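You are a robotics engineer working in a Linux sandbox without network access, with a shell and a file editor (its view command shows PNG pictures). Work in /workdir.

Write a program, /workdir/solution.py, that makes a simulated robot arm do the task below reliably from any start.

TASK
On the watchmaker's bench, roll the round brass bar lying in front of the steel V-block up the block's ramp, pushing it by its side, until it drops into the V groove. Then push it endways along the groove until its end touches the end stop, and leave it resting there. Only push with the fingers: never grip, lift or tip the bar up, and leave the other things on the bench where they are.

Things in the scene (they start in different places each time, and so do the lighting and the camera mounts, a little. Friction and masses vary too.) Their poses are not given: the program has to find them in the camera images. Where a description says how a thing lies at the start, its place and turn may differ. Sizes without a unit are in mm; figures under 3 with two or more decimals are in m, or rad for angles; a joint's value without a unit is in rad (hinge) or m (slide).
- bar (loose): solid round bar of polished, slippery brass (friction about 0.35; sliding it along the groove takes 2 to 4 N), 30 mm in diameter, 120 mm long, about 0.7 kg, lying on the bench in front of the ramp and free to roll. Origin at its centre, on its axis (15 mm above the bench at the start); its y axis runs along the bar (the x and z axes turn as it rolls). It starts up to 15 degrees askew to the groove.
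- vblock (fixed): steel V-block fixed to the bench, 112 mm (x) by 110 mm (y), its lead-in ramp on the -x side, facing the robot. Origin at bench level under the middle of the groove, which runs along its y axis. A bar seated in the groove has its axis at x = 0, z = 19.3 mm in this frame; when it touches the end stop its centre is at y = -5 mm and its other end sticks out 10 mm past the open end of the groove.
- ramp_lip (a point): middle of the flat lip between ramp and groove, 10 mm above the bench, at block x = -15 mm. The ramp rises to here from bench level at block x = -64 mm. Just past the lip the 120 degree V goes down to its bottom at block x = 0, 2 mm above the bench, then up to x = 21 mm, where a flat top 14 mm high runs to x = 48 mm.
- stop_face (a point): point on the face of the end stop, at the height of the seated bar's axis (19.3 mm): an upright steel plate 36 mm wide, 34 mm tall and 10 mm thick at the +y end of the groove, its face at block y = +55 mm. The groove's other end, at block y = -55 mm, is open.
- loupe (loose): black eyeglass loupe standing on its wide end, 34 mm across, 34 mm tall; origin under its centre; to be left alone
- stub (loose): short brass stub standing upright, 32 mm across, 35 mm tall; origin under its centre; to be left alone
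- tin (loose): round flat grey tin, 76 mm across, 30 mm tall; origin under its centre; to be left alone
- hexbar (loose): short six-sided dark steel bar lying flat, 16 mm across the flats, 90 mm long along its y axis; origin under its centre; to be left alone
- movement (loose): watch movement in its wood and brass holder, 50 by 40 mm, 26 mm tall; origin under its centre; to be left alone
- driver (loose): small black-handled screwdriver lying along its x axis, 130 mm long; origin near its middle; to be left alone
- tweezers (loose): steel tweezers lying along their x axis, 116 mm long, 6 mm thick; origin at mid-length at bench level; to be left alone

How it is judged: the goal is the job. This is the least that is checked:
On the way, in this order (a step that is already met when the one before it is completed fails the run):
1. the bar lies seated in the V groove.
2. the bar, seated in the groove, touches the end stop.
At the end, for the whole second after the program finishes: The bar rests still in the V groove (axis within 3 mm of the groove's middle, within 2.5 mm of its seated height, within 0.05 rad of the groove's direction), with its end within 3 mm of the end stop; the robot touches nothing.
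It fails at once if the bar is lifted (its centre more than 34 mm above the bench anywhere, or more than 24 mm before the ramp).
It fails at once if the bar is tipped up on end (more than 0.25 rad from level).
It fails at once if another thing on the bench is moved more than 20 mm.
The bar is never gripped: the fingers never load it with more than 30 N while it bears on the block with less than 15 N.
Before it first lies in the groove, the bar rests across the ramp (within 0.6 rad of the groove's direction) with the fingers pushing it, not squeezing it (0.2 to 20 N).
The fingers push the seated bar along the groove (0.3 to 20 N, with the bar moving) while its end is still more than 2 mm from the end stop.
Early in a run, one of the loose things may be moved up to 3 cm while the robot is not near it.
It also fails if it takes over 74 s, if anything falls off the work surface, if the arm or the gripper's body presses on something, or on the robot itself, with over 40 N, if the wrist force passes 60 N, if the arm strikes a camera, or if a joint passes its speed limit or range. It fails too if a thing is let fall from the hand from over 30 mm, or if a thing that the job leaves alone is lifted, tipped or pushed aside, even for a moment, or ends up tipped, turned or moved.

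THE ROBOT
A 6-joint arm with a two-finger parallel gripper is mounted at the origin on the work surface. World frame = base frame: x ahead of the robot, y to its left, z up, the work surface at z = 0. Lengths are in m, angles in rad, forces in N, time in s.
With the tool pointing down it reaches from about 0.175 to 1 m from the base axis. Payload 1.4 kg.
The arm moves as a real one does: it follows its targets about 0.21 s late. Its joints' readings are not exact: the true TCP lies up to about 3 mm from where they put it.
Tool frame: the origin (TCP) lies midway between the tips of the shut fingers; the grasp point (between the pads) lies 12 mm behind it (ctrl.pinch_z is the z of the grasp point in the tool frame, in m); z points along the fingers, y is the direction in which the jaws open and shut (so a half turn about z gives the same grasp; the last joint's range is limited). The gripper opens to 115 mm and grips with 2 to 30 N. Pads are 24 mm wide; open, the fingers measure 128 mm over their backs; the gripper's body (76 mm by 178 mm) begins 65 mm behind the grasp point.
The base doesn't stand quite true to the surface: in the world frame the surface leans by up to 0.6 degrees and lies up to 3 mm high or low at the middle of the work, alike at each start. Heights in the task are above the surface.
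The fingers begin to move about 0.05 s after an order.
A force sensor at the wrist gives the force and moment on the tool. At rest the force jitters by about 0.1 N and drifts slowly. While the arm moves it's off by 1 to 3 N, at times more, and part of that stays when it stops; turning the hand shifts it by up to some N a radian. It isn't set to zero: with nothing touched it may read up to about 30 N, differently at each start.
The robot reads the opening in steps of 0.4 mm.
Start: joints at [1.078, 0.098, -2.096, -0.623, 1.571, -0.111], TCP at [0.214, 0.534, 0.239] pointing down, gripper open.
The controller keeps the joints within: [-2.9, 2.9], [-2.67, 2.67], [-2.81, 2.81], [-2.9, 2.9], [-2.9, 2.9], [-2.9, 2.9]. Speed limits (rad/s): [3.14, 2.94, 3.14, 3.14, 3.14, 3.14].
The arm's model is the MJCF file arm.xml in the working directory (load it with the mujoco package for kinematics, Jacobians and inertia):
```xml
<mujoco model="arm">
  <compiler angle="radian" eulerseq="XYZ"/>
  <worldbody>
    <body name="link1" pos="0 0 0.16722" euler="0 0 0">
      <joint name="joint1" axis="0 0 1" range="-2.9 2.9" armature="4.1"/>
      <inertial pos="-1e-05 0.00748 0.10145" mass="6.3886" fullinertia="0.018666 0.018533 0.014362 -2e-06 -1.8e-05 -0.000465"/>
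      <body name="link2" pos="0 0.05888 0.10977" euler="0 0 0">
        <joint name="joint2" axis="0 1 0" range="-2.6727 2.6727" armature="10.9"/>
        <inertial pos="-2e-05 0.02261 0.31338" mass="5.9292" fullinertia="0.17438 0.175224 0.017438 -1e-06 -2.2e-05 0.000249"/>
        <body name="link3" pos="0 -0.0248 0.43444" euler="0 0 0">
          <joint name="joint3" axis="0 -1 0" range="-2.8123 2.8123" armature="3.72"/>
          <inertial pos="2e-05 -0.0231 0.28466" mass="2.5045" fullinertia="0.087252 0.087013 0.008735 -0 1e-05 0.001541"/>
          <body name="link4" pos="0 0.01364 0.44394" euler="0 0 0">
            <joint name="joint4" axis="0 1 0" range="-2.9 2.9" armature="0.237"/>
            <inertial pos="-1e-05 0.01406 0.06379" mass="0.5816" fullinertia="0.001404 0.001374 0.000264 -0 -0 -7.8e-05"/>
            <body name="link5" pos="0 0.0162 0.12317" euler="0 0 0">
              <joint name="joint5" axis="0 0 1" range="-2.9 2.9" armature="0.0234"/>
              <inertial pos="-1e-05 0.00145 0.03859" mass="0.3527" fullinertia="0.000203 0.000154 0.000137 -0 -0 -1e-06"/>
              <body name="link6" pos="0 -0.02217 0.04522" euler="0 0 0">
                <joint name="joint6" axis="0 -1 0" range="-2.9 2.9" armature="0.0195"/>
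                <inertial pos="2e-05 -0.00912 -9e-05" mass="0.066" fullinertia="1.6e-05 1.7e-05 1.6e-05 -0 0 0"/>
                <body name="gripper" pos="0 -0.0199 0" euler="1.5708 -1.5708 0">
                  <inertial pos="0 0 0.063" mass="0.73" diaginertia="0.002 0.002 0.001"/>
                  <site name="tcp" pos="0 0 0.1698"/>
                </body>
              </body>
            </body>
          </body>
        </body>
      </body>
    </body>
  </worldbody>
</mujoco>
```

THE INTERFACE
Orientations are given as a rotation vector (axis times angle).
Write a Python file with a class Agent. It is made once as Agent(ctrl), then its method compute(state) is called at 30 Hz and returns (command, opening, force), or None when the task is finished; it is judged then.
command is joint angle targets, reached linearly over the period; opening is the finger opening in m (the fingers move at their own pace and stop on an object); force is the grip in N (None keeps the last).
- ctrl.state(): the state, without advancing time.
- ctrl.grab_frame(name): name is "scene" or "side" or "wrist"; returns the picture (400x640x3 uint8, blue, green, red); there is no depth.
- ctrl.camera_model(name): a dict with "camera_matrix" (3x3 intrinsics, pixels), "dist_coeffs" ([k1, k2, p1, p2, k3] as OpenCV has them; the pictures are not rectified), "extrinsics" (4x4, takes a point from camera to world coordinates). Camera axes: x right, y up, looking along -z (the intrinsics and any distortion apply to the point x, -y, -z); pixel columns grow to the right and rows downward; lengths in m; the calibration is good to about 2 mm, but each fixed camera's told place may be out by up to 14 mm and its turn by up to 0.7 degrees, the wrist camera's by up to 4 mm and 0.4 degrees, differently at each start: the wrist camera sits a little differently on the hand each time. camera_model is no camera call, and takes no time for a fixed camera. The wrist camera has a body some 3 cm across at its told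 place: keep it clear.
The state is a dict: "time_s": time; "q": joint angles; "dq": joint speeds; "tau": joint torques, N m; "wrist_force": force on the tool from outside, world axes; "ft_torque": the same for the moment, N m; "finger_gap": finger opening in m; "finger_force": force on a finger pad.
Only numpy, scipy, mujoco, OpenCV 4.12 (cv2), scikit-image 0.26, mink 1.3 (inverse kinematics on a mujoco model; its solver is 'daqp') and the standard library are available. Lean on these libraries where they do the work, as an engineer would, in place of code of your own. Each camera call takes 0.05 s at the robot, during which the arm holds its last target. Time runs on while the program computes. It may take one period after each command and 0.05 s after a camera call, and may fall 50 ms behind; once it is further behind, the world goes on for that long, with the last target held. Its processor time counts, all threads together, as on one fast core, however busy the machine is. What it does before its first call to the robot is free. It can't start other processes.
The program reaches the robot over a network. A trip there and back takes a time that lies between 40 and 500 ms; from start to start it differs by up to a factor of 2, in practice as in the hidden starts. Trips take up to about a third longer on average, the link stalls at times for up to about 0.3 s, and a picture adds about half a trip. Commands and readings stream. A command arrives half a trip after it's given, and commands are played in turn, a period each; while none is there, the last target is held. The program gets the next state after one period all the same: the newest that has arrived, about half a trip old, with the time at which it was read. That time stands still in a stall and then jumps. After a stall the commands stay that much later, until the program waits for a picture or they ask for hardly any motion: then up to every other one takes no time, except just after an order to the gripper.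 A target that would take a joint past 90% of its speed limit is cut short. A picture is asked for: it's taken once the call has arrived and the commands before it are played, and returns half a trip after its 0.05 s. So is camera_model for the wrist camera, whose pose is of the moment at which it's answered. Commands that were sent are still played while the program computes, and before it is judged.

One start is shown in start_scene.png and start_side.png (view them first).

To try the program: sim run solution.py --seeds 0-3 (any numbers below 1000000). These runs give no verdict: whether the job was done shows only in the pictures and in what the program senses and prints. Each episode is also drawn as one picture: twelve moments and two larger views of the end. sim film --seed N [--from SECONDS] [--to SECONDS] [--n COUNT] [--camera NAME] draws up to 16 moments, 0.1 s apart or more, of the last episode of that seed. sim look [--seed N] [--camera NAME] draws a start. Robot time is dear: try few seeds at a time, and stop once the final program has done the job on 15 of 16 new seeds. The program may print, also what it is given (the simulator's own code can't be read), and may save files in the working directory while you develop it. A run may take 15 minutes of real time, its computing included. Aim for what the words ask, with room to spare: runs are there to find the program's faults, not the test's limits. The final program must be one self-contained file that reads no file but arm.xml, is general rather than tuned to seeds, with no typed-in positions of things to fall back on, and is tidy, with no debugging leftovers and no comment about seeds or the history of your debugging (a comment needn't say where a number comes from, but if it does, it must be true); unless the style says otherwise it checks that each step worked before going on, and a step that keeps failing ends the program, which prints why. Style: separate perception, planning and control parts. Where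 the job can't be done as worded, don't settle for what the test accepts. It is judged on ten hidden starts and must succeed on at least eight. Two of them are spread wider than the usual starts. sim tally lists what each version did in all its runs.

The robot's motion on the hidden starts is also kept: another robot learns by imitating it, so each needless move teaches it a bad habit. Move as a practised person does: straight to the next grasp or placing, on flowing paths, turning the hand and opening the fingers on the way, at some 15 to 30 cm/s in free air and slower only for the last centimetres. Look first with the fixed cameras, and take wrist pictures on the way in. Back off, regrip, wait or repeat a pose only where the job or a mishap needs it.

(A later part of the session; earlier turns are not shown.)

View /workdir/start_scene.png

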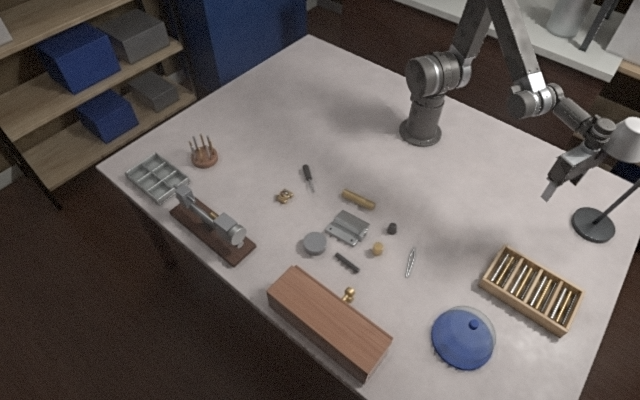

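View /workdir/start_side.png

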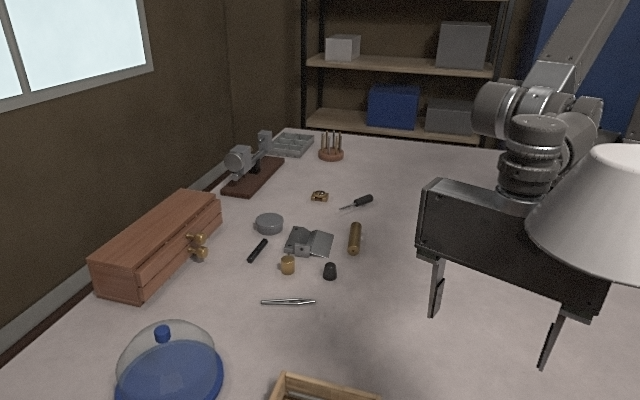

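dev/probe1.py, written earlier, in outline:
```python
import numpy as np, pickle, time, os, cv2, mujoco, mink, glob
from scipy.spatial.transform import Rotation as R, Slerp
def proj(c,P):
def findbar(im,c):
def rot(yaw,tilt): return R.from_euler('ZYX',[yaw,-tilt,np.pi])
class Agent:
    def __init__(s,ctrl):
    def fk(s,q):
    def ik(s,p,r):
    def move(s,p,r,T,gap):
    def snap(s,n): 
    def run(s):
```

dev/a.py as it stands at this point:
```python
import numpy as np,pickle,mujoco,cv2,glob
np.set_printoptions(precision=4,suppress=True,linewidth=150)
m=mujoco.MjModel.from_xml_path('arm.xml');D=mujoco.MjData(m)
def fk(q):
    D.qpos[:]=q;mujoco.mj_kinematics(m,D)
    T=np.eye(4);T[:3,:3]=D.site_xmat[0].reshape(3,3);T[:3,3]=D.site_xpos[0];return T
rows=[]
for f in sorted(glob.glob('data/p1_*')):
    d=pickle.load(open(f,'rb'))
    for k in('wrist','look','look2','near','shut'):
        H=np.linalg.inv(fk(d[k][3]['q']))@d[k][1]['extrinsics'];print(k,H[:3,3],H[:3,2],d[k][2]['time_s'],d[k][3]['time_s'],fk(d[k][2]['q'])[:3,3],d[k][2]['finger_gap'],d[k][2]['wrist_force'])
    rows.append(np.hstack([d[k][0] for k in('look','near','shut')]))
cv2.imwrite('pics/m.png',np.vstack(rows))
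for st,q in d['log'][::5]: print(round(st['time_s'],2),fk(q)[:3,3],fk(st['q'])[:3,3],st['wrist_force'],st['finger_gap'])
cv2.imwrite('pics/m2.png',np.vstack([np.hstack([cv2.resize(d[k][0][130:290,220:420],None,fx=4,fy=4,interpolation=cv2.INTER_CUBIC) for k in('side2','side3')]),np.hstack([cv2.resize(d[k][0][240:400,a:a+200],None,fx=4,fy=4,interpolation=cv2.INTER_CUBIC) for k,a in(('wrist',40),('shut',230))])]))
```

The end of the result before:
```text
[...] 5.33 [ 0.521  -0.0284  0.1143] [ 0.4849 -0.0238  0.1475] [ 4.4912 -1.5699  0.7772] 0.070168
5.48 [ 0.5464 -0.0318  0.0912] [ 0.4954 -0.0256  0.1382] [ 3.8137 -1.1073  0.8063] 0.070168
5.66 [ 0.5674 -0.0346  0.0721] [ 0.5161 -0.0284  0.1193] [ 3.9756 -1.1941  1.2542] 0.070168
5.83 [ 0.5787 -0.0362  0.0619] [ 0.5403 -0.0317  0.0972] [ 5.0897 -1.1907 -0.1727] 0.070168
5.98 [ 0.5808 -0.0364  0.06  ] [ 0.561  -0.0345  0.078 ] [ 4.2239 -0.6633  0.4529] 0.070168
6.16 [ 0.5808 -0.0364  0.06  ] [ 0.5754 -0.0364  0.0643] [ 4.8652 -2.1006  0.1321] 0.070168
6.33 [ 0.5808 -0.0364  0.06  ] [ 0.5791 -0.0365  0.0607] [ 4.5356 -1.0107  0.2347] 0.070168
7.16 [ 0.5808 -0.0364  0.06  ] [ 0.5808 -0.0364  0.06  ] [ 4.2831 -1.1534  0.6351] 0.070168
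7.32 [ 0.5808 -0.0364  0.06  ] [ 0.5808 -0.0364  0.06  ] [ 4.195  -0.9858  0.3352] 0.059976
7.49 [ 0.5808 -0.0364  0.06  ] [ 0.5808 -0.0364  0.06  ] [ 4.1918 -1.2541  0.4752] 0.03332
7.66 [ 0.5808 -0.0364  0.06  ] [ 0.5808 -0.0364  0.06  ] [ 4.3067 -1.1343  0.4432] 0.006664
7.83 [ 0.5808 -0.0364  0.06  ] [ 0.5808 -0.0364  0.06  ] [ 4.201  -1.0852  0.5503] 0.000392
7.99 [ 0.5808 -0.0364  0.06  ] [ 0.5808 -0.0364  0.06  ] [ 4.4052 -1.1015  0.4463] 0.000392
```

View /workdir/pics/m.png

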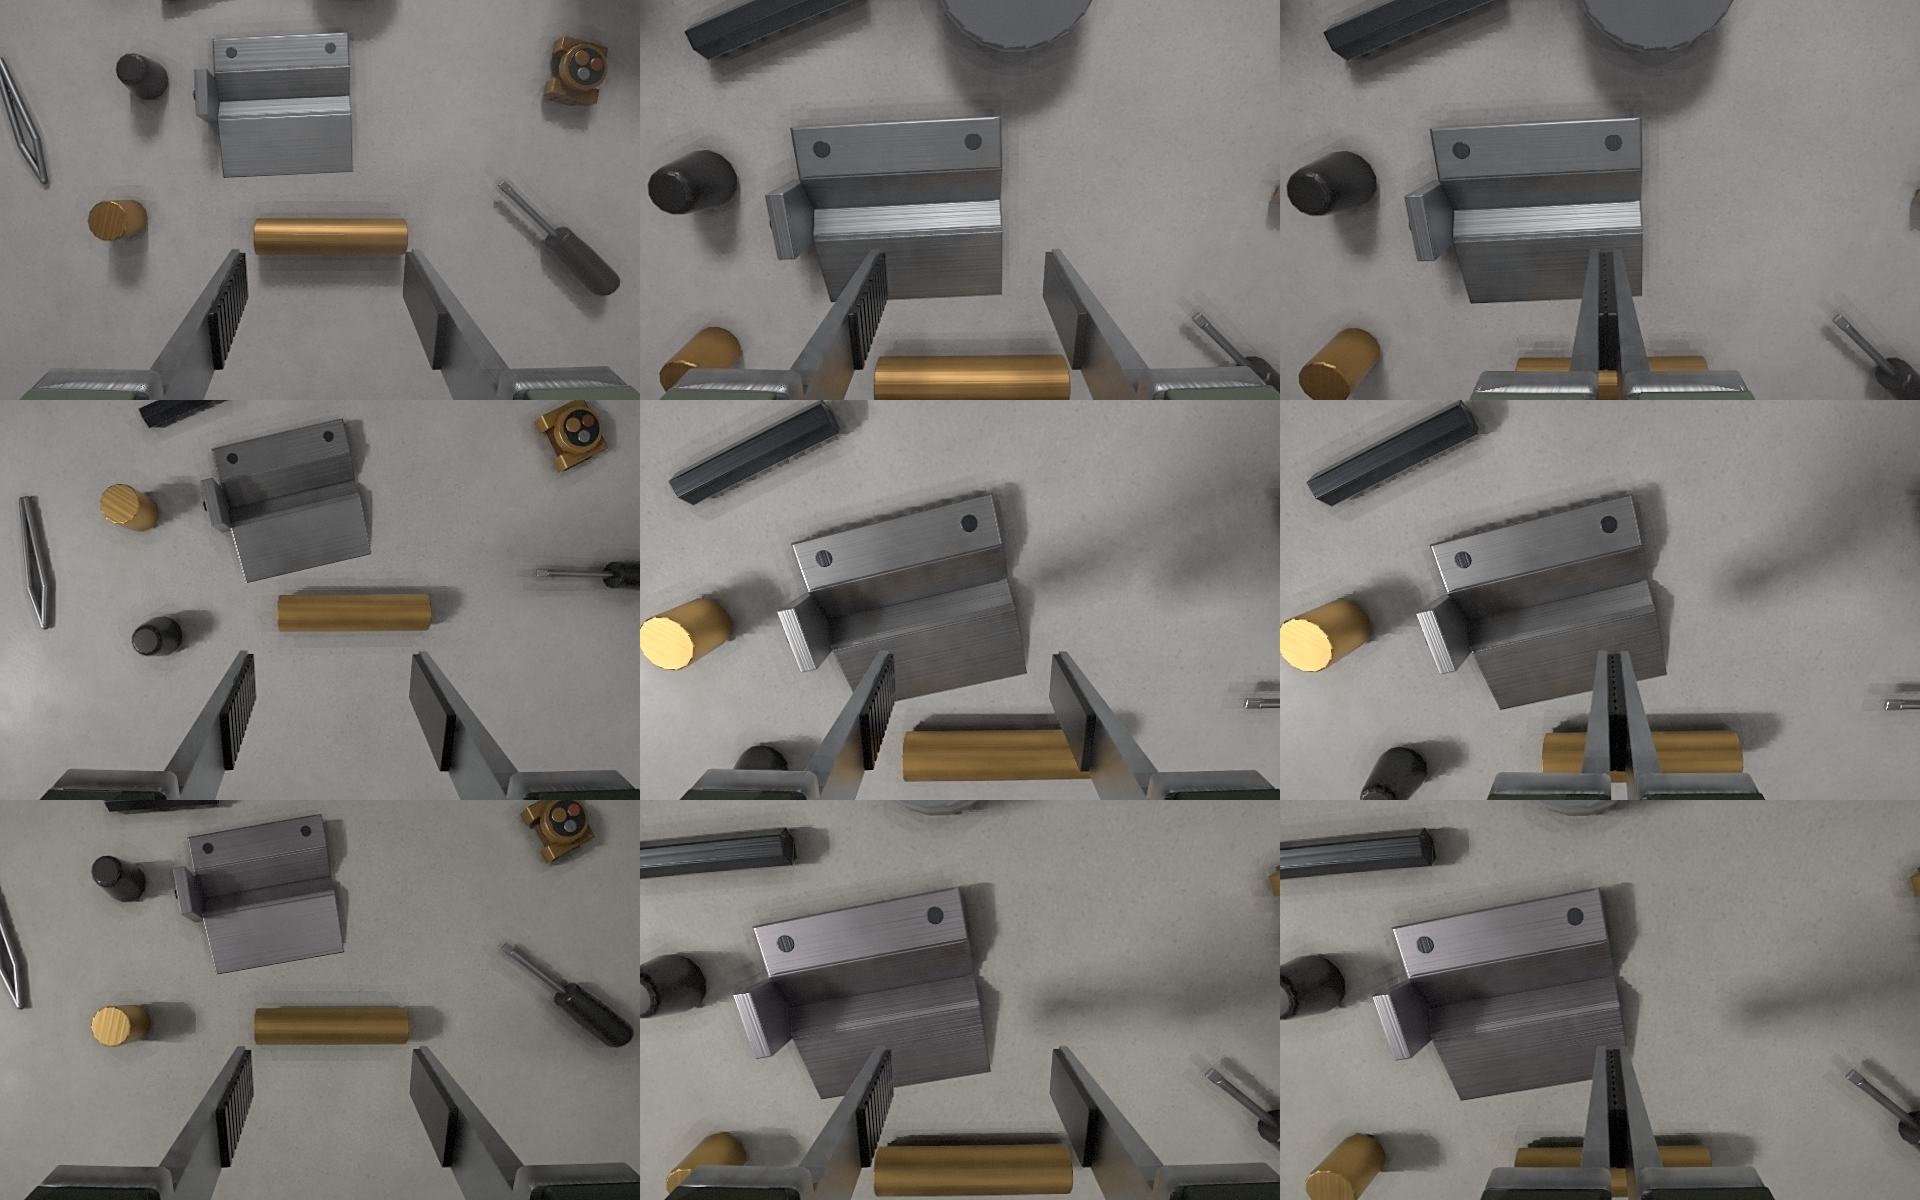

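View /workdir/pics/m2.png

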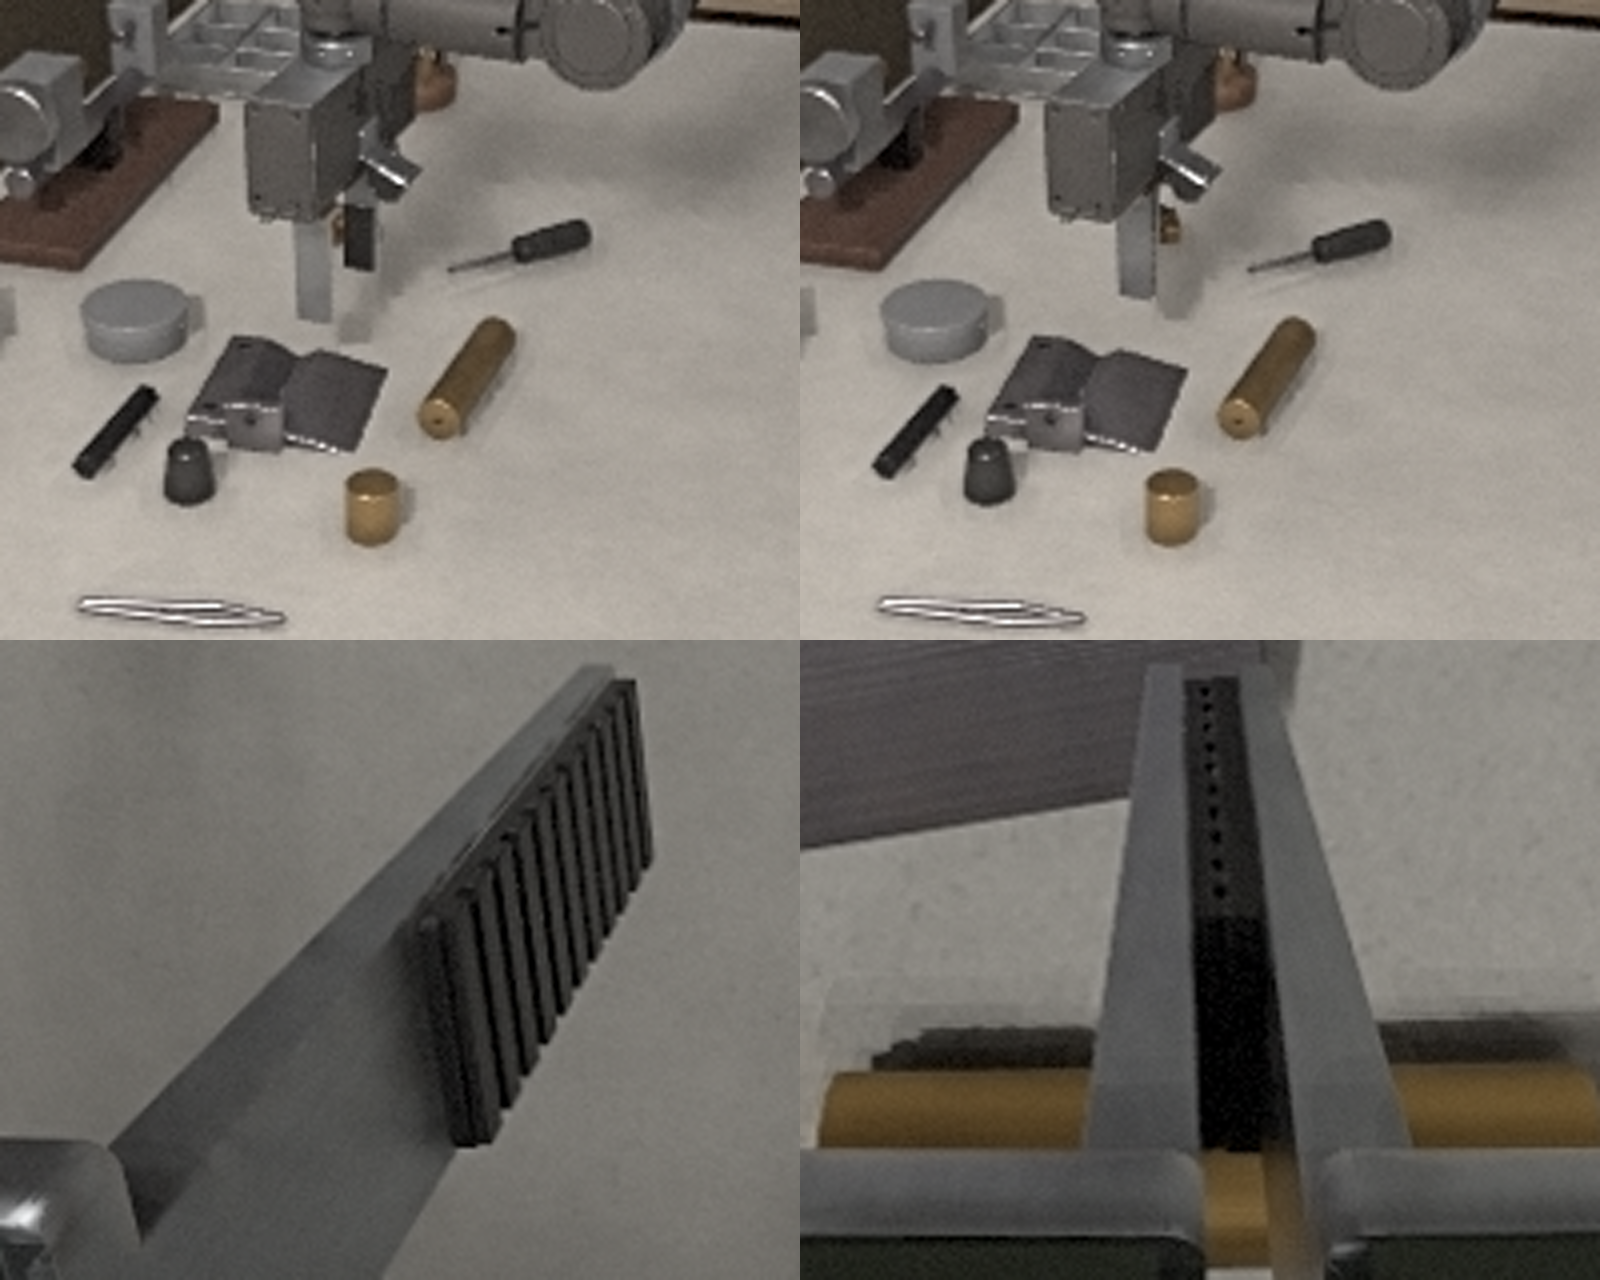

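```bash
cd /workdir; cat > dev/a.py <<'E'
import numpy as np,pickle,mujoco,cv2,glob,sys
sys.path.insert(0,'dev');from probe1 import proj
m=mujoco.MjModel.from_xml_path('arm.xml');D=mujoco.MjData(m)
def fk(q):
    D.qpos[:]=q;mujoco.mj_kinematics(m,D)
    T=np.eye(4);T[:3,:3]=D.site_xmat[0].reshape(3,3);T[:3,3]=D.site_xpos[0];return T
rows=[]
for f in sorted(glob.glob('data/p1_*')):
    d=pickle.load(open(f,'rb'));im,c,_,st=d['look2'];c=dict(c);c['extrinsics']=np.linalg.inv(fk(st['q']))@c['extrinsics'];print(c['camera_matrix'].ravel(),c['dist_coeffs'])
    S=6;big=cv2.resize(cv2.convertScaleAbs(im,alpha=1.6),None,fx=S,fy=S,interpolation=cv2.INTER_CUBIC)
    for s in(1,-1):
        P=np.array([[.012,0,0],[-.012,0,0],[-.012,0,-.05],[.012,0,-.05]])+[0,s*st['finger_gap']/2,0]
        cv2.polylines(big,[((proj(c,P)+.5)*S).astype(np.int32)],True,(0,0,255))
    rows.append(np.vstack([big[235*S:385*S,180*S:270*S],big[235*S:385*S,390*S:480*S]]))
cv2.imwrite('pics/m.png',np.hstack(rows))
E
python dev/a.py
```

View /workdir/pics/m.png

```text
[369.82574982   0.         320.9203257    0.         369.82574982
 200.41172623   0.           0.           1.        ] [-0.04014517  0.          0.          0.          0.        ]
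[369.82574982   0.         320.9203257    0.         369.82574982
 200.41172623   0.           0.           1.        ] [-0.04014517  0.          0.          0.          0.        ]
[369.82574982   0.         320.9203257    0.         369.82574982
 200.41172623   0.           0.           1.        ] [-0.04014517  0.          0.          0.          0.        ]
```

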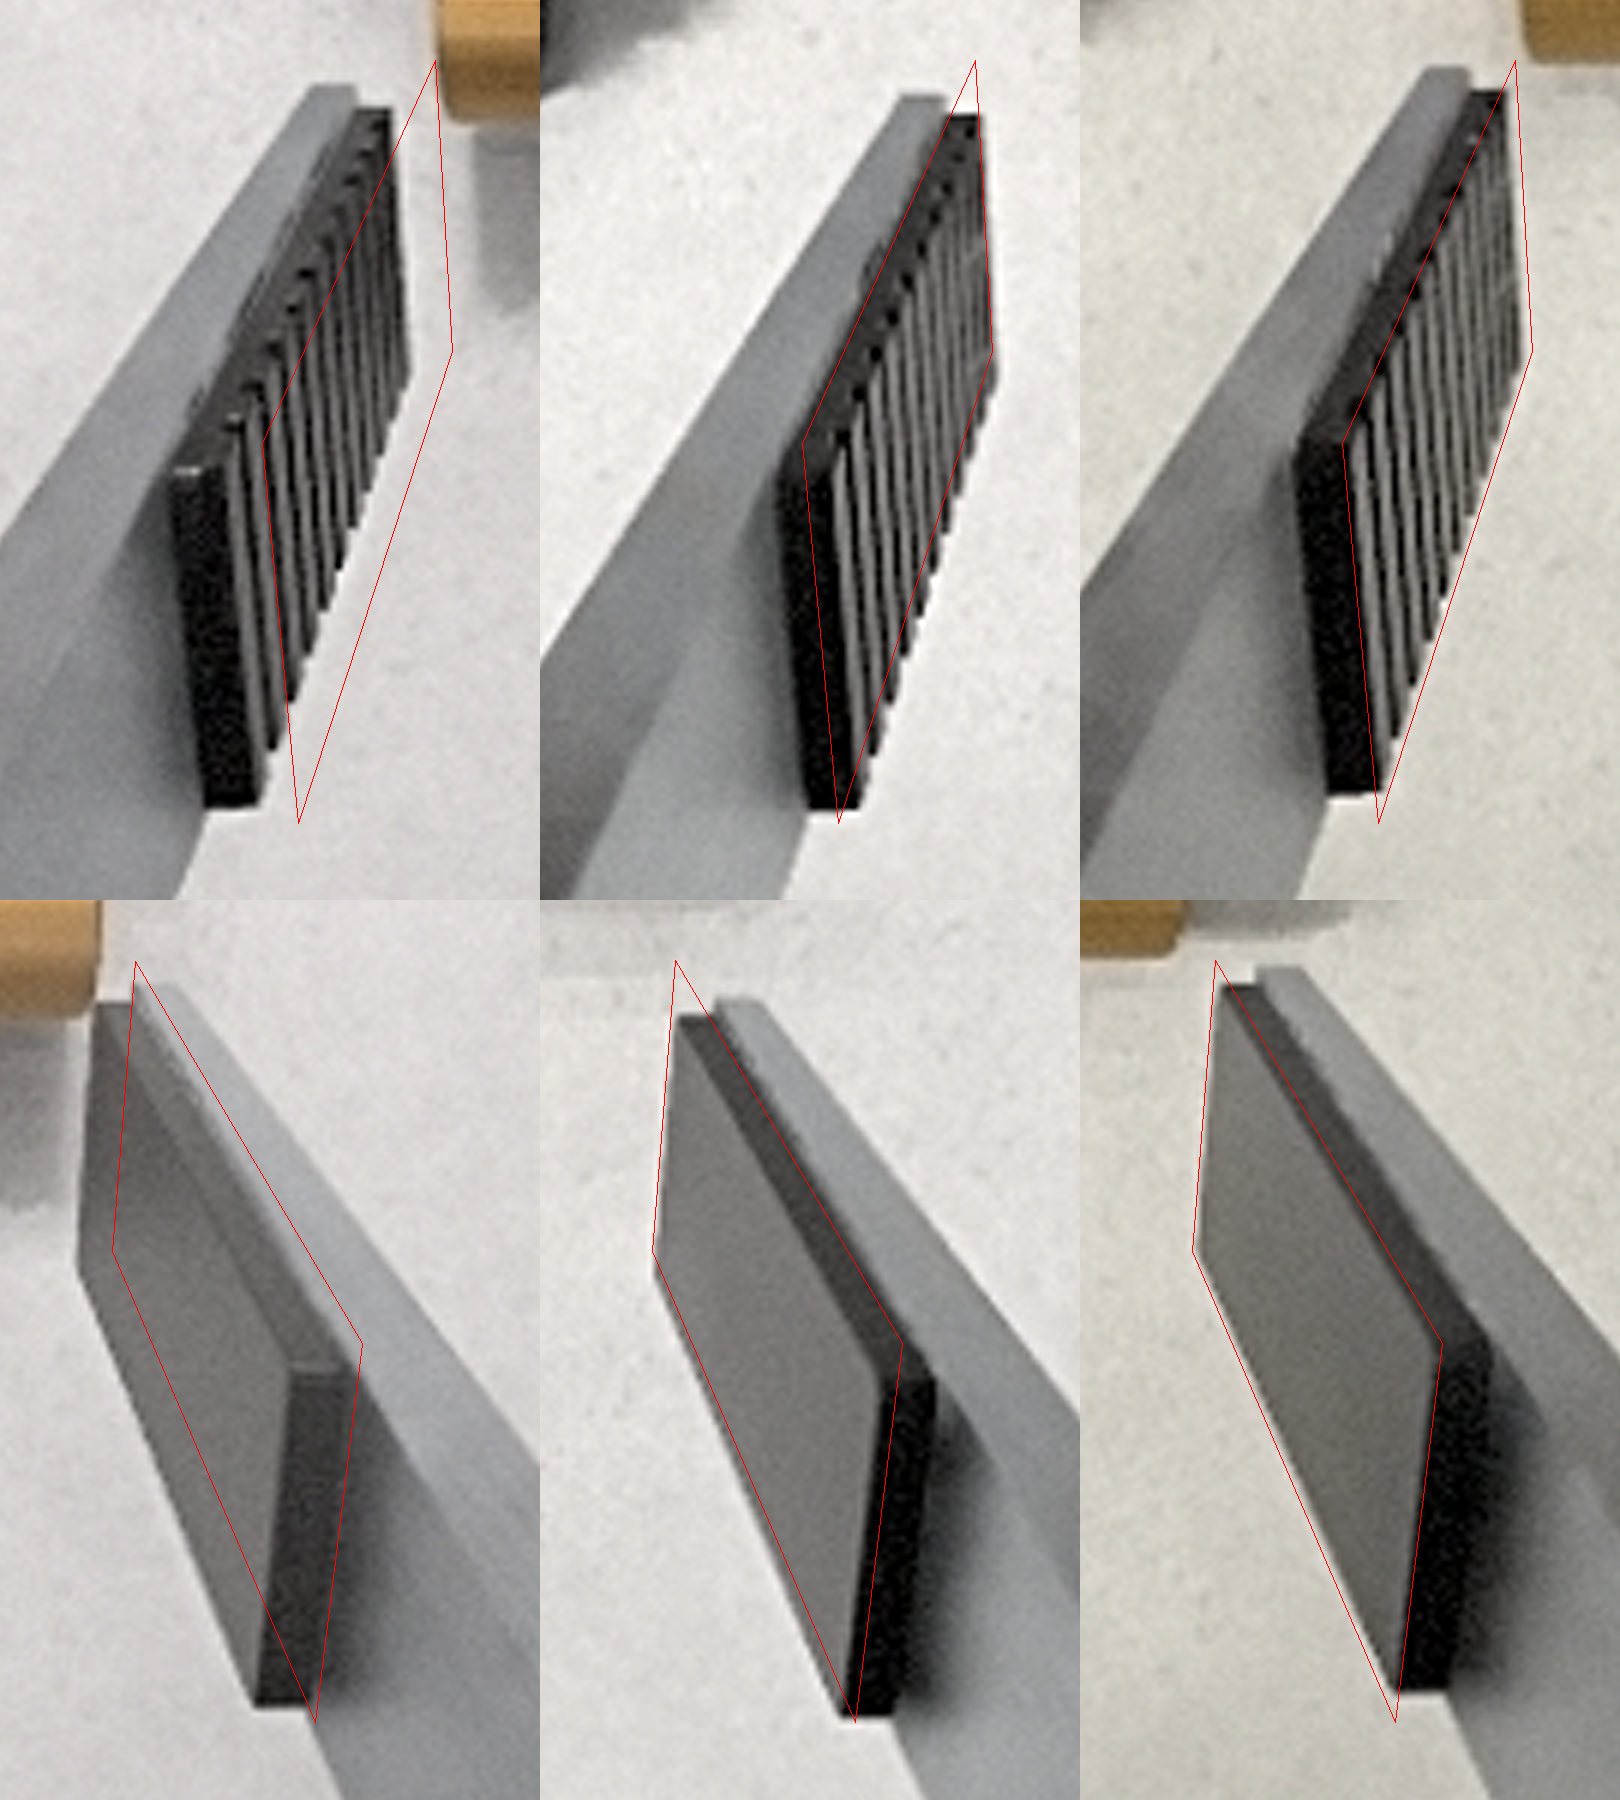

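```bash
cd /workdir; cat > dev/part0.py <<'E'
"""Roll a brass bar up a V-block's ramp into the groove, then slide it to the end stop.

Perception fits the outlines of the bar, the block and the finger pads to the pictures.
Planning lays out hand paths in the block's frame.  Control plays them, watches the wrist
force and checks each step before the next.  Units are m, rad, N and s.
"""
from collections import deque
from dataclasses import dataclass

import cv2
import mink
import mujoco
import numpy as np
from scipy.ndimage import convolve1d, map_coordinates
from scipy.optimize import least_squares
from scipy.spatial.transform import Rotation

cv2.setNumThreads(1)

RATE = 30.0

BAR_RADIUS = 0.015
BAR_HALF = 0.060

# The block, in its own frame.
BLOCK_HALF = 0.055
RAMP_FOOT = -0.064
LIP_X, LIP_Z = -0.015, 0.010
PROFILE = [(RAMP_FOOT, 0.0), (LIP_X, LIP_Z), (0.0, 0.002), (0.021, 0.014), (0.048, 0.014)]
SEAT_Z = 0.0193
STOP_Y = 0.055
STOP_BOX = [(-0.018, 0.018), (STOP_Y, STOP_Y + 0.010), (0.0, 0.034)]
SCREWS = [(0.035, -0.040, 0.014), (0.035, 0.040, 0.014)]
SCREW_RADIUS = 0.0045

# The fingers, in the tool frame.
FULL_OPENING = 0.115
FINGER_HALF_WIDTH = 0.012
FINGER_THICKNESS = 0.0065
PAD_X, PAD_Z, PAD_THICKNESS = (-0.011, 0.011), (-0.049, -0.001), 0.0025


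class Failure(Exception):
    """A step that could not be done; the message says why."""


def frame(position, yaw=0.0):
    """A level frame as a 4x4 matrix."""
    pose = np.eye(4)
    pose[:2, :2] = [[np.cos(yaw), -np.sin(yaw)], [np.sin(yaw), np.cos(yaw)]]
    pose[:3, 3] = position
    return pose


def yaw_of(pose):
    return np.arctan2(pose[1, 0], pose[0, 0])


def transform(pose, points):
    return np.asarray(points) @ pose[:3, :3].T + pose[:3, 3]


def box_corners(xs, ys, zs):
    return np.array([(x, y, z) for x in xs for y in ys for z in zs])


E
cat > dev/part1.py <<'E'
# ------------------------------------------------------------------------------ perception

class View:
    """A picture with the model and world pose of the camera that took it."""

    def __init__(self, picture, model, pose):
        self.matrix, self.distortion = model["camera_matrix"], model["dist_coeffs"]
        self.pose = pose @ np.diag([1.0, -1.0, -1.0, 1.0])
        self.shape = picture.shape[:2]
        smooth = cv2.GaussianBlur(picture, (0, 0), 0.7)
        blue, green, red = cv2.split(smooth.astype(np.float32))
        self.darkness = -np.log((blue + green + red) / 3 + 20)
        self.yellowness = ((red + green) / 2 - blue) / ((red + green) / 2 + 20)
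        brass = cv2.inRange(cv2.cvtColor(smooth, cv2.COLOR_BGR2HSV), (12, 80, 30), (28, 255, 255))
        self.brass = cv2.morphologyEx(brass, cv2.MORPH_CLOSE, np.ones((3, 3)))

    def project(self, points):
        """Pixels of world points, for an array of any shape."""
        local = transform(np.linalg.inv(self.pose), points)
        x, y = local[..., 0] / local[..., 2], local[..., 1] / local[..., 2]
        k1, k2, p1, p2, k3 = self.distortion
        r2 = x * x + y * y
        radial = 1 + r2 * (k1 + r2 * (k2 + r2 * k3))
        u = x * radial + 2 * p1 * x * y + p2 * (r2 + 2 * x * x)
        v = y * radial + 2 * p2 * x * y + p1 * (r2 + 2 * y * y)
        return np.stack([u, v], -1) * self.matrix.diagonal()[:2] + self.matrix[:2, 2]

    def on_level(self, pixels, height):
        """World points at the given height that lie behind the pixels."""
        flat = cv2.undistortPoints(pixels[:, None].astype(float), self.matrix, self.distortion)[:, 0]
        rays = np.c_[flat, np.ones(len(flat))] @ self.pose[:3, :3].T
        return self.pose[:3, 3] + rays * ((height - self.pose[2, 3]) / rays[:, 2:])

    def cover(self, *bodies):
        """Mask of the pixels covered by convex bodies, each given by its world vertices."""
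        mask = np.zeros(self.shape, np.uint8)
        for body in bodies:
            cv2.fillConvexPoly(mask, cv2.convexHull(np.rint(self.project(body)).astype(np.int32)), 1)
        return mask

    def edge_pixels(self, pose, edges):
        """Pixels and unit normals of the middles of short edges (n x 2 x 3) of a body at pose."""
        ends = self.project(transform(pose, edges))
        along = ends[:, 1] - ends[:, 0]
        along /= np.linalg.norm(along, axis=1, keepdims=True) + 1e-9
        return ends.mean(1), np.c_[-along[:, 1], along[:, 0]]

    def silhouette(self, pose, vertices, spacing):
        """Outline of a convex body as short edges whose normals point into the body."""
        hull = cv2.convexHull(self.project(transform(pose, vertices)).astype(np.float32),
                              returnPoints=False)[:, 0]
        return chop(vertices[np.r_[hull, hull[0]]], spacing)


def chop(polyline, spacing):
    """A polyline cut into short edges (n x 2 x 3)."""
    polyline = np.asarray(polyline, float)
    pieces = []
    for start, end in zip(polyline, polyline[1:]):
        cuts = np.linspace(start, end, int(np.ceil(np.linalg.norm(end - start) / spacing)) + 1)
        pieces.append(np.stack([cuts[:-1], cuts[1:]], 1))
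    return np.concatenate(pieces)


def sample(image, pixels, outside=0.0):
    return map_coordinates(image, [pixels[..., 1], pixels[..., 0]], order=1, cval=outside)


def circle(radius, count):
    angles = np.linspace(0, 2 * np.pi, count + 1)
    return radius * np.c_[np.cos(angles), np.sin(angles)]


BAR_VERTICES = np.array([(x, y, z) for y in (-BAR_HALF, BAR_HALF) for x, z in circle(BAR_RADIUS, 32)[:-1]])


def block_edges(spacing):
    """The block's edges that show from above."""
    (x0, x1), (y0, y1), (_, top) = STOP_BOX
    lines = [[(x, y, z) for x, z in PROFILE] for y in (-BLOCK_HALF, BLOCK_HALF)]
    lines += [[(x, -BLOCK_HALF, z), (x, BLOCK_HALF, z)] for x, z in PROFILE if x != LIP_X]
    lines += [[(x0, y0, top), (x1, y0, top), (x1, y1, top), (x0, y1, top), (x0, y0, top)]]
    lines += [np.c_[circle(SCREW_RADIUS, 12), np.zeros(13)] + screw for screw in SCREWS]
    return np.concatenate([chop(line, spacing) for line in lines])


def finger_bodies(tool, gap):
    """World vertices of both fingers, with a margin."""
    reach = FINGER_HALF_WIDTH + 0.002
    return [transform(tool, box_corners((-reach, reach), side * (gap / 2 + np.array([-0.002, 0.010])),
                                        (-0.075, 0.002))) for side in (-1, 1)]


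def align(view, image, edges, pose, spread, reaches, signed, hidden=None):
    """Refine a body's pose so that its edges lie on steps in the image.

    spread is how far the pose may be out (x, y, z and turns about them; 0 holds an axis),
    reaches how many pixels to search at each pass.  signed edges have the higher values on the
    side of their normal.  Returns the pose and the share of the edges in sight that it explains.
    """
    spread = np.asarray(spread, float)
    free = spread > 0
    blind = np.zeros(view.shape, np.float32) if hidden is None else hidden.astype(np.float32)

    def moved(step):
        twist = np.zeros(6)
        twist[free] = step * spread[free]
        shift = frame(twist[:3])
        shift[:3, :3] = Rotation.from_rotvec(twist[3:]).as_matrix()
        return pose @ shift

    step = np.zeros(free.sum())
    for reach in reaches:
        pixels, normals = view.edge_pixels(moved(step), edges)
        offsets = np.arange(-reach - 0.5, reach + 0.75, 0.25)
        rays = pixels[:, None] + offsets[:, None] * normals[:, None]
        in_sight = sample(blind, rays[:, ::4], outside=1.0).max(1) == 0
        profile = sample(image, rays)
        contrast = profile[:, 4:] - profile[:, :-4]
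        contrast = contrast if signed else np.abs(contrast)
        offsets = offsets[2:-2]
        best = np.argmax(contrast * np.exp(-0.5 * (offsets / reach) ** 2), 1)
        found = in_sight & (contrast[np.arange(len(best)), best] > 0.025)
        if found.sum() < 20:
            return pose, 0.0
        middles, across = edges[found].mean(1), normals[found]
        targets = pixels[found] + offsets[best[found], None] * across

        def misses(trial):
            return np.sum((view.project(transform(moved(trial), middles)) - targets) * across, 1)

        step = least_squares(lambda trial: np.r_[misses(trial), 0.3 * trial], step, loss="cauchy",
                             f_scale=max(0.4, reach / 4), max_nfev=8, xtol=1e-3, ftol=1e-3).x
    return moved(step), np.sum(np.abs(misses(step)) < 1.0) / in_sight.sum()


def search(view, image, edges, centre, shifts, yaws, hidden):
    """The pose, among level shifts and turns from centre, whose edges meet the most contrast."""
    slope_u, slope_v = (cv2.Sobel(image, cv2.CV_32F, *order) / 8 for order in ((1, 0), (0, 1)))
    directions = np.arange(12) * np.pi / 12
    slopes = [np.abs(slope_u * np.cos(angle) + slope_v * np.sin(angle)).astype(np.float32) for angle in directions]
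    evidence = np.stack([cv2.GaussianBlur(slope / (slope + 0.04) * (1 - hidden), (0, 0), 1.3) for slope in slopes])
    evidence[:, [0, -1], :] = evidence[:, :, [0, -1]] = np.median(evidence[0])
    moves = shifts @ centre[:3, :3].T
    best_score, best_pose = -1.0, centre
    for yaw in yaws:
        pose = centre @ frame((0, 0, 0), yaw)
        _, normals = view.edge_pixels(pose, edges)
        layer = np.rint(np.arctan2(normals[:, 1], normals[:, 0]) * 12 / np.pi).astype(int) % 12
        pixels = np.rint(view.project(transform(pose, edges.mean(1)) + moves[:, None])).astype(int)
        scores = evidence[layer, pixels[..., 1].clip(0, view.shape[0] - 1),
                          pixels[..., 0].clip(0, view.shape[1] - 1)].mean(1)
        if scores.max() > best_score:
            best_score, best_pose = scores.max(), frame(moves[scores.argmax()]) @ pose
    return best_pose


def find_bar(view, height, hidden=None, free_height=False):
    """Pose of the bar (x across it, away from the robot) and how well it matches, or (None, 0)."""
    count, labels, stats, _ = cv2.connectedComponentsWithStats(view.brass)
    shown = True if hidden is None else hidden == 0
    best_pose, best_match = None, 0.6
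    for label in 1 + np.flatnonzero(stats[1:count, cv2.CC_STAT_AREA] > 120):
        blob = labels == label
        points = view.on_level(np.argwhere(blob)[::3, ::-1], height)
        centre = points.mean(0)
        variances, axes = np.linalg.eigh(np.cov(points[:, :2].T))
        width, length = np.sqrt(12 * variances)
        if not (0.018 < width < 0.065 and 0.07 < length < 0.19 and 0.2 < np.hypot(*centre[:2]) < 0.95):
            continue
        across = axes[:, 0] * np.sign(axes[:, 0] @ centre[:2])
        pose = frame(centre, np.arctan2(across[1], across[0]))
        spread = (0.02, 0.02, 0.005 * free_height, 0, 0, 0.2)
        for reaches in ((12, 6), (3, 2)):
            pose, _ = align(view, view.yellowness, view.silhouette(pose, BAR_VERTICES, 0.003), pose,
                            spread, reaches, True, hidden)
        drawn = (view.cover(transform(pose, BAR_VERTICES)) > 0) & shown
        match = np.sum(drawn & blob) / max(np.sum(drawn | blob), 1)
        if match > best_match:
            best_pose, best_match = pose, match
    return best_pose, best_match * (best_pose is not None)


def refine_block(view, guess, hidden):
    """The block's pose, starting from a guess that is within a few mm, and how well it matches."""
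    return align(view, view.darkness, block_edges(0.003), guess, (0.004, 0.004, 0.003, 0.004, 0.004, 0.03),
                 (6, 4, 2, 1.5), False, hidden)


def find_block(view, bar, hidden):
    """The block's pose, searched for beyond the bar, and how well it matches."""
    def grid(half_x, half_y, step):
        return box_corners(np.arange(-half_x, half_x + 1e-6, step), np.arange(-half_y, half_y + 1e-6, step), [0.0])

    edges = block_edges(0.012)
    pose = bar @ frame((0.125, 0.025, -BAR_RADIUS))
    pose = search(view, view.darkness, edges, pose, grid(0.06, 0.072, 0.003), np.radians(np.arange(-27, 28, 3)), hidden)
    return refine_block(view, pose, hidden)


def find_tool(view, tool, gap):
    """Where the finger pads show the tool to be, in the frame that the view's pose is given in."""
    pads = [box_corners(PAD_X, side * (gap / 2 + np.array([0, PAD_THICKNESS])), PAD_Z) for side in (-1, 1)]
    edges = np.concatenate([view.silhouette(tool, pad, 0.0015) for pad in pads])
    shifts = box_corners(np.linspace(-0.006, 0.006, 13), np.linspace(-0.006, 0.006, 13), [-0.003, 0, 0.003])

    def contrast(shift):
        pixels, normals = view.edge_pixels(tool @ frame(shift), edges)
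        return np.sum(sample(view.darkness, pixels + 2 * normals) - sample(view.darkness, pixels - 2 * normals))

    start = tool @ frame(max(shifts, key=contrast))
    return align(view, view.darkness, edges, start, (0.003, 0.003, 0.003, 0.001, 0.001, 0.003), (4, 2, 1.5), True)


E
cat > dev/t1.py <<'E'
import pickle,glob,time
exec(open('dev/part0.py').read()+open('dev/part1.py').read())
np.set_printoptions(precision=2,suppress=True,linewidth=150)
m=mujoco.MjModel.from_xml_path('arm.xml');D=mujoco.MjData(m)
def fk(q):
    D.qpos[:]=q;mujoco.mj_kinematics(m,D)
    T=np.eye(4);T[:3,:3]=D.site_xmat[0].reshape(3,3);T[:3,3]=D.site_xpos[0];return T
def s(T): return np.r_[T[:3,3]*1e3,np.degrees(Rotation.from_matrix(T[:3,:3]).as_rotvec())]
def draw(big,v,pose,edges,S):
    for p in v.edge_pixels(pose,edges)[0]: cv2.circle(big,tuple(((p+.5)*S).astype(int)),1,(0,0,255),-1)
if __name__=='__main__':
  rows=[]
  for f in sorted(glob.glob('data/p1_*')):
    d=pickle.load(open(f,'rb'));print(f)
    for n in('scene','side'):
        t=time.time();v=View(d[n][0],d[n][1],d[n][1]['extrinsics']);b,q=find_bar(v,.015);print(n,s(b),q,time.time()-t)
    for n in('wrist','look2','near'):
        im,c,_,st=d[n];T=fk(st['q']);H=np.linalg.inv(T)@c['extrinsics']
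        t=time.time();E,q=find_tool(View(im,c,H),np.eye(4),st['finger_gap']);print(n,'tool',s(E),q,time.time()-t)
        if n=='wrist': H1=np.linalg.inv(E)@H;continue
        v=View(im,c,T@H1);hid=v.cover(*finger_bodies(T,st['finger_gap']));t=time.time()
        if n=='look2':
            b,q=find_bar(v,.015,hid);print(' bar',s(b),q,time.time()-t);t=time.time()
            B,q=find_block(v,b,hid|v.cover(transform(b,BAR_VERTICES)));print(' rel',s(np.linalg.inv(B)@b))
        else: B,q=refine_block(v,B,hid)
        print(' block',s(B),q,time.time()-t)
        big=cv2.resize(im,None,fx=3,fy=3,interpolation=cv2.INTER_CUBIC);draw(big,v,B,block_edges(.003),3);draw(big,v,b,v.silhouette(b,BAR_VERTICES,.003),3)
        rows.append(big[:900,350:1350] if n=='look2' else big[200:1100,250:1250])
  cv2.imwrite('pics/m.png',np.vstack([np.hstack(rows[i:i+2]) for i in (0,2)]))
E
python dev/t1.py
```

View /workdir/pics/m.png

```text
data/p1_1.2112.pkl
scene [522.38  -4.54  15.     0.     0.    12.15] 0.7139175257731959 0.10378694534301758
side [505.5   -9.58  15.     0.     0.    11.74] 0.6213592233009708 0.14713764190673828
wrist tool [-1.36 -2.97 -0.52  0.4  -0.19  0.05] 0.9336734693877551 0.27013111114501953
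look2 tool [-1.53 -3.04 -0.65  0.42 -0.9   0.16] 0.9387755102040817 0.28708314895629883
 bar [508.38 -12.9   15.     0.     0.    11.45] 0.9024098444710306 0.04498934745788574
 rel [-115.52  -32.95   21.59    0.15    3.29   -2.92]
 block [613.15  47.87  -0.07   0.18  -3.3   14.36] 0.8776223776223776 0.8165013790130615
near tool [-1.16 -3.02 -0.9   0.54 -0.18  0.39] 0.9132653061224489 0.2858564853668213
 block [612.59  48.08   0.1    0.11  -1.14  14.48] 0.8550185873605948 0.03920340538024902
data/p1_1.2216.pkl
scene [453.67  60.85  15.     0.     0.   -25.97] 0.6685393258426966 0.13292646408081055
side [462.48  62.56  15.     0.     0.   -25.48] 0.7415929203539823 0.18004560470581055
wrist tool [-2.67  0.59 -0.16  0.36 -0.02  0.73] 0.8979591836734694 0.37133193016052246
look2 tool [-2.71  0.31  0.67  0.09 -0.16  0.46] 0.9540816326530612 0.3470923900604248
 bar [449.19  40.3   15.     0.     0.   -25.58] 0.9300482425913164 0.06064796447753906
 rel [-106.49  -28.56   23.36    1.27    4.17  -12.34]
 block [560.62  42.81  -1.7   -2.16  -3.79 -13.23] 0.8216783216783217 0.8873074054718018
near tool [-2.87  0.33  0.64  0.11 -0.62  0.43] 0.923469387755102 0.36760377883911133
 block [560.08  44.03  -1.53  -0.73  -0.28 -12.53] 0.8438661710037175 0.1081092357635498
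data/p1_1.2234.pkl
scene [496.5  -24.79  15.     0.     0.    -7.35] 0.6722689075630253 0.17476344108581543
side [491.14 -34.44  15.     0.     0.    -6.57] 0.6977886977886978 0.18183469772338867
wrist tool [ 0.54 -0.04 -2.05  0.71 -0.02  0.4 ] 0.8928571428571429 0.41922950744628906
look2 tool [ 0.47 -0.18 -1.56  0.48 -0.28  0.33] 0.9540816326530612 0.3231692314147949
 bar [487.56 -28.32  15.     0.     0.    -7.07] 0.9151949350216595 0.042174339294433594
 rel [-122.69  -34.62   14.07    1.21   -0.52   -9.3 ]
 block [608.66  10.75  -1.09  -1.17   0.59   2.23] 0.8426573426573427 0.8070852756500244
near tool [ 0.31 -0.19 -1.54  0.51 -0.58  0.24] 0.9438775510204082 0.30327320098876953
 block [607.77  11.81  -2.25   0.49   0.93   3.39] 0.8118081180811808 0.07487297058105469
```

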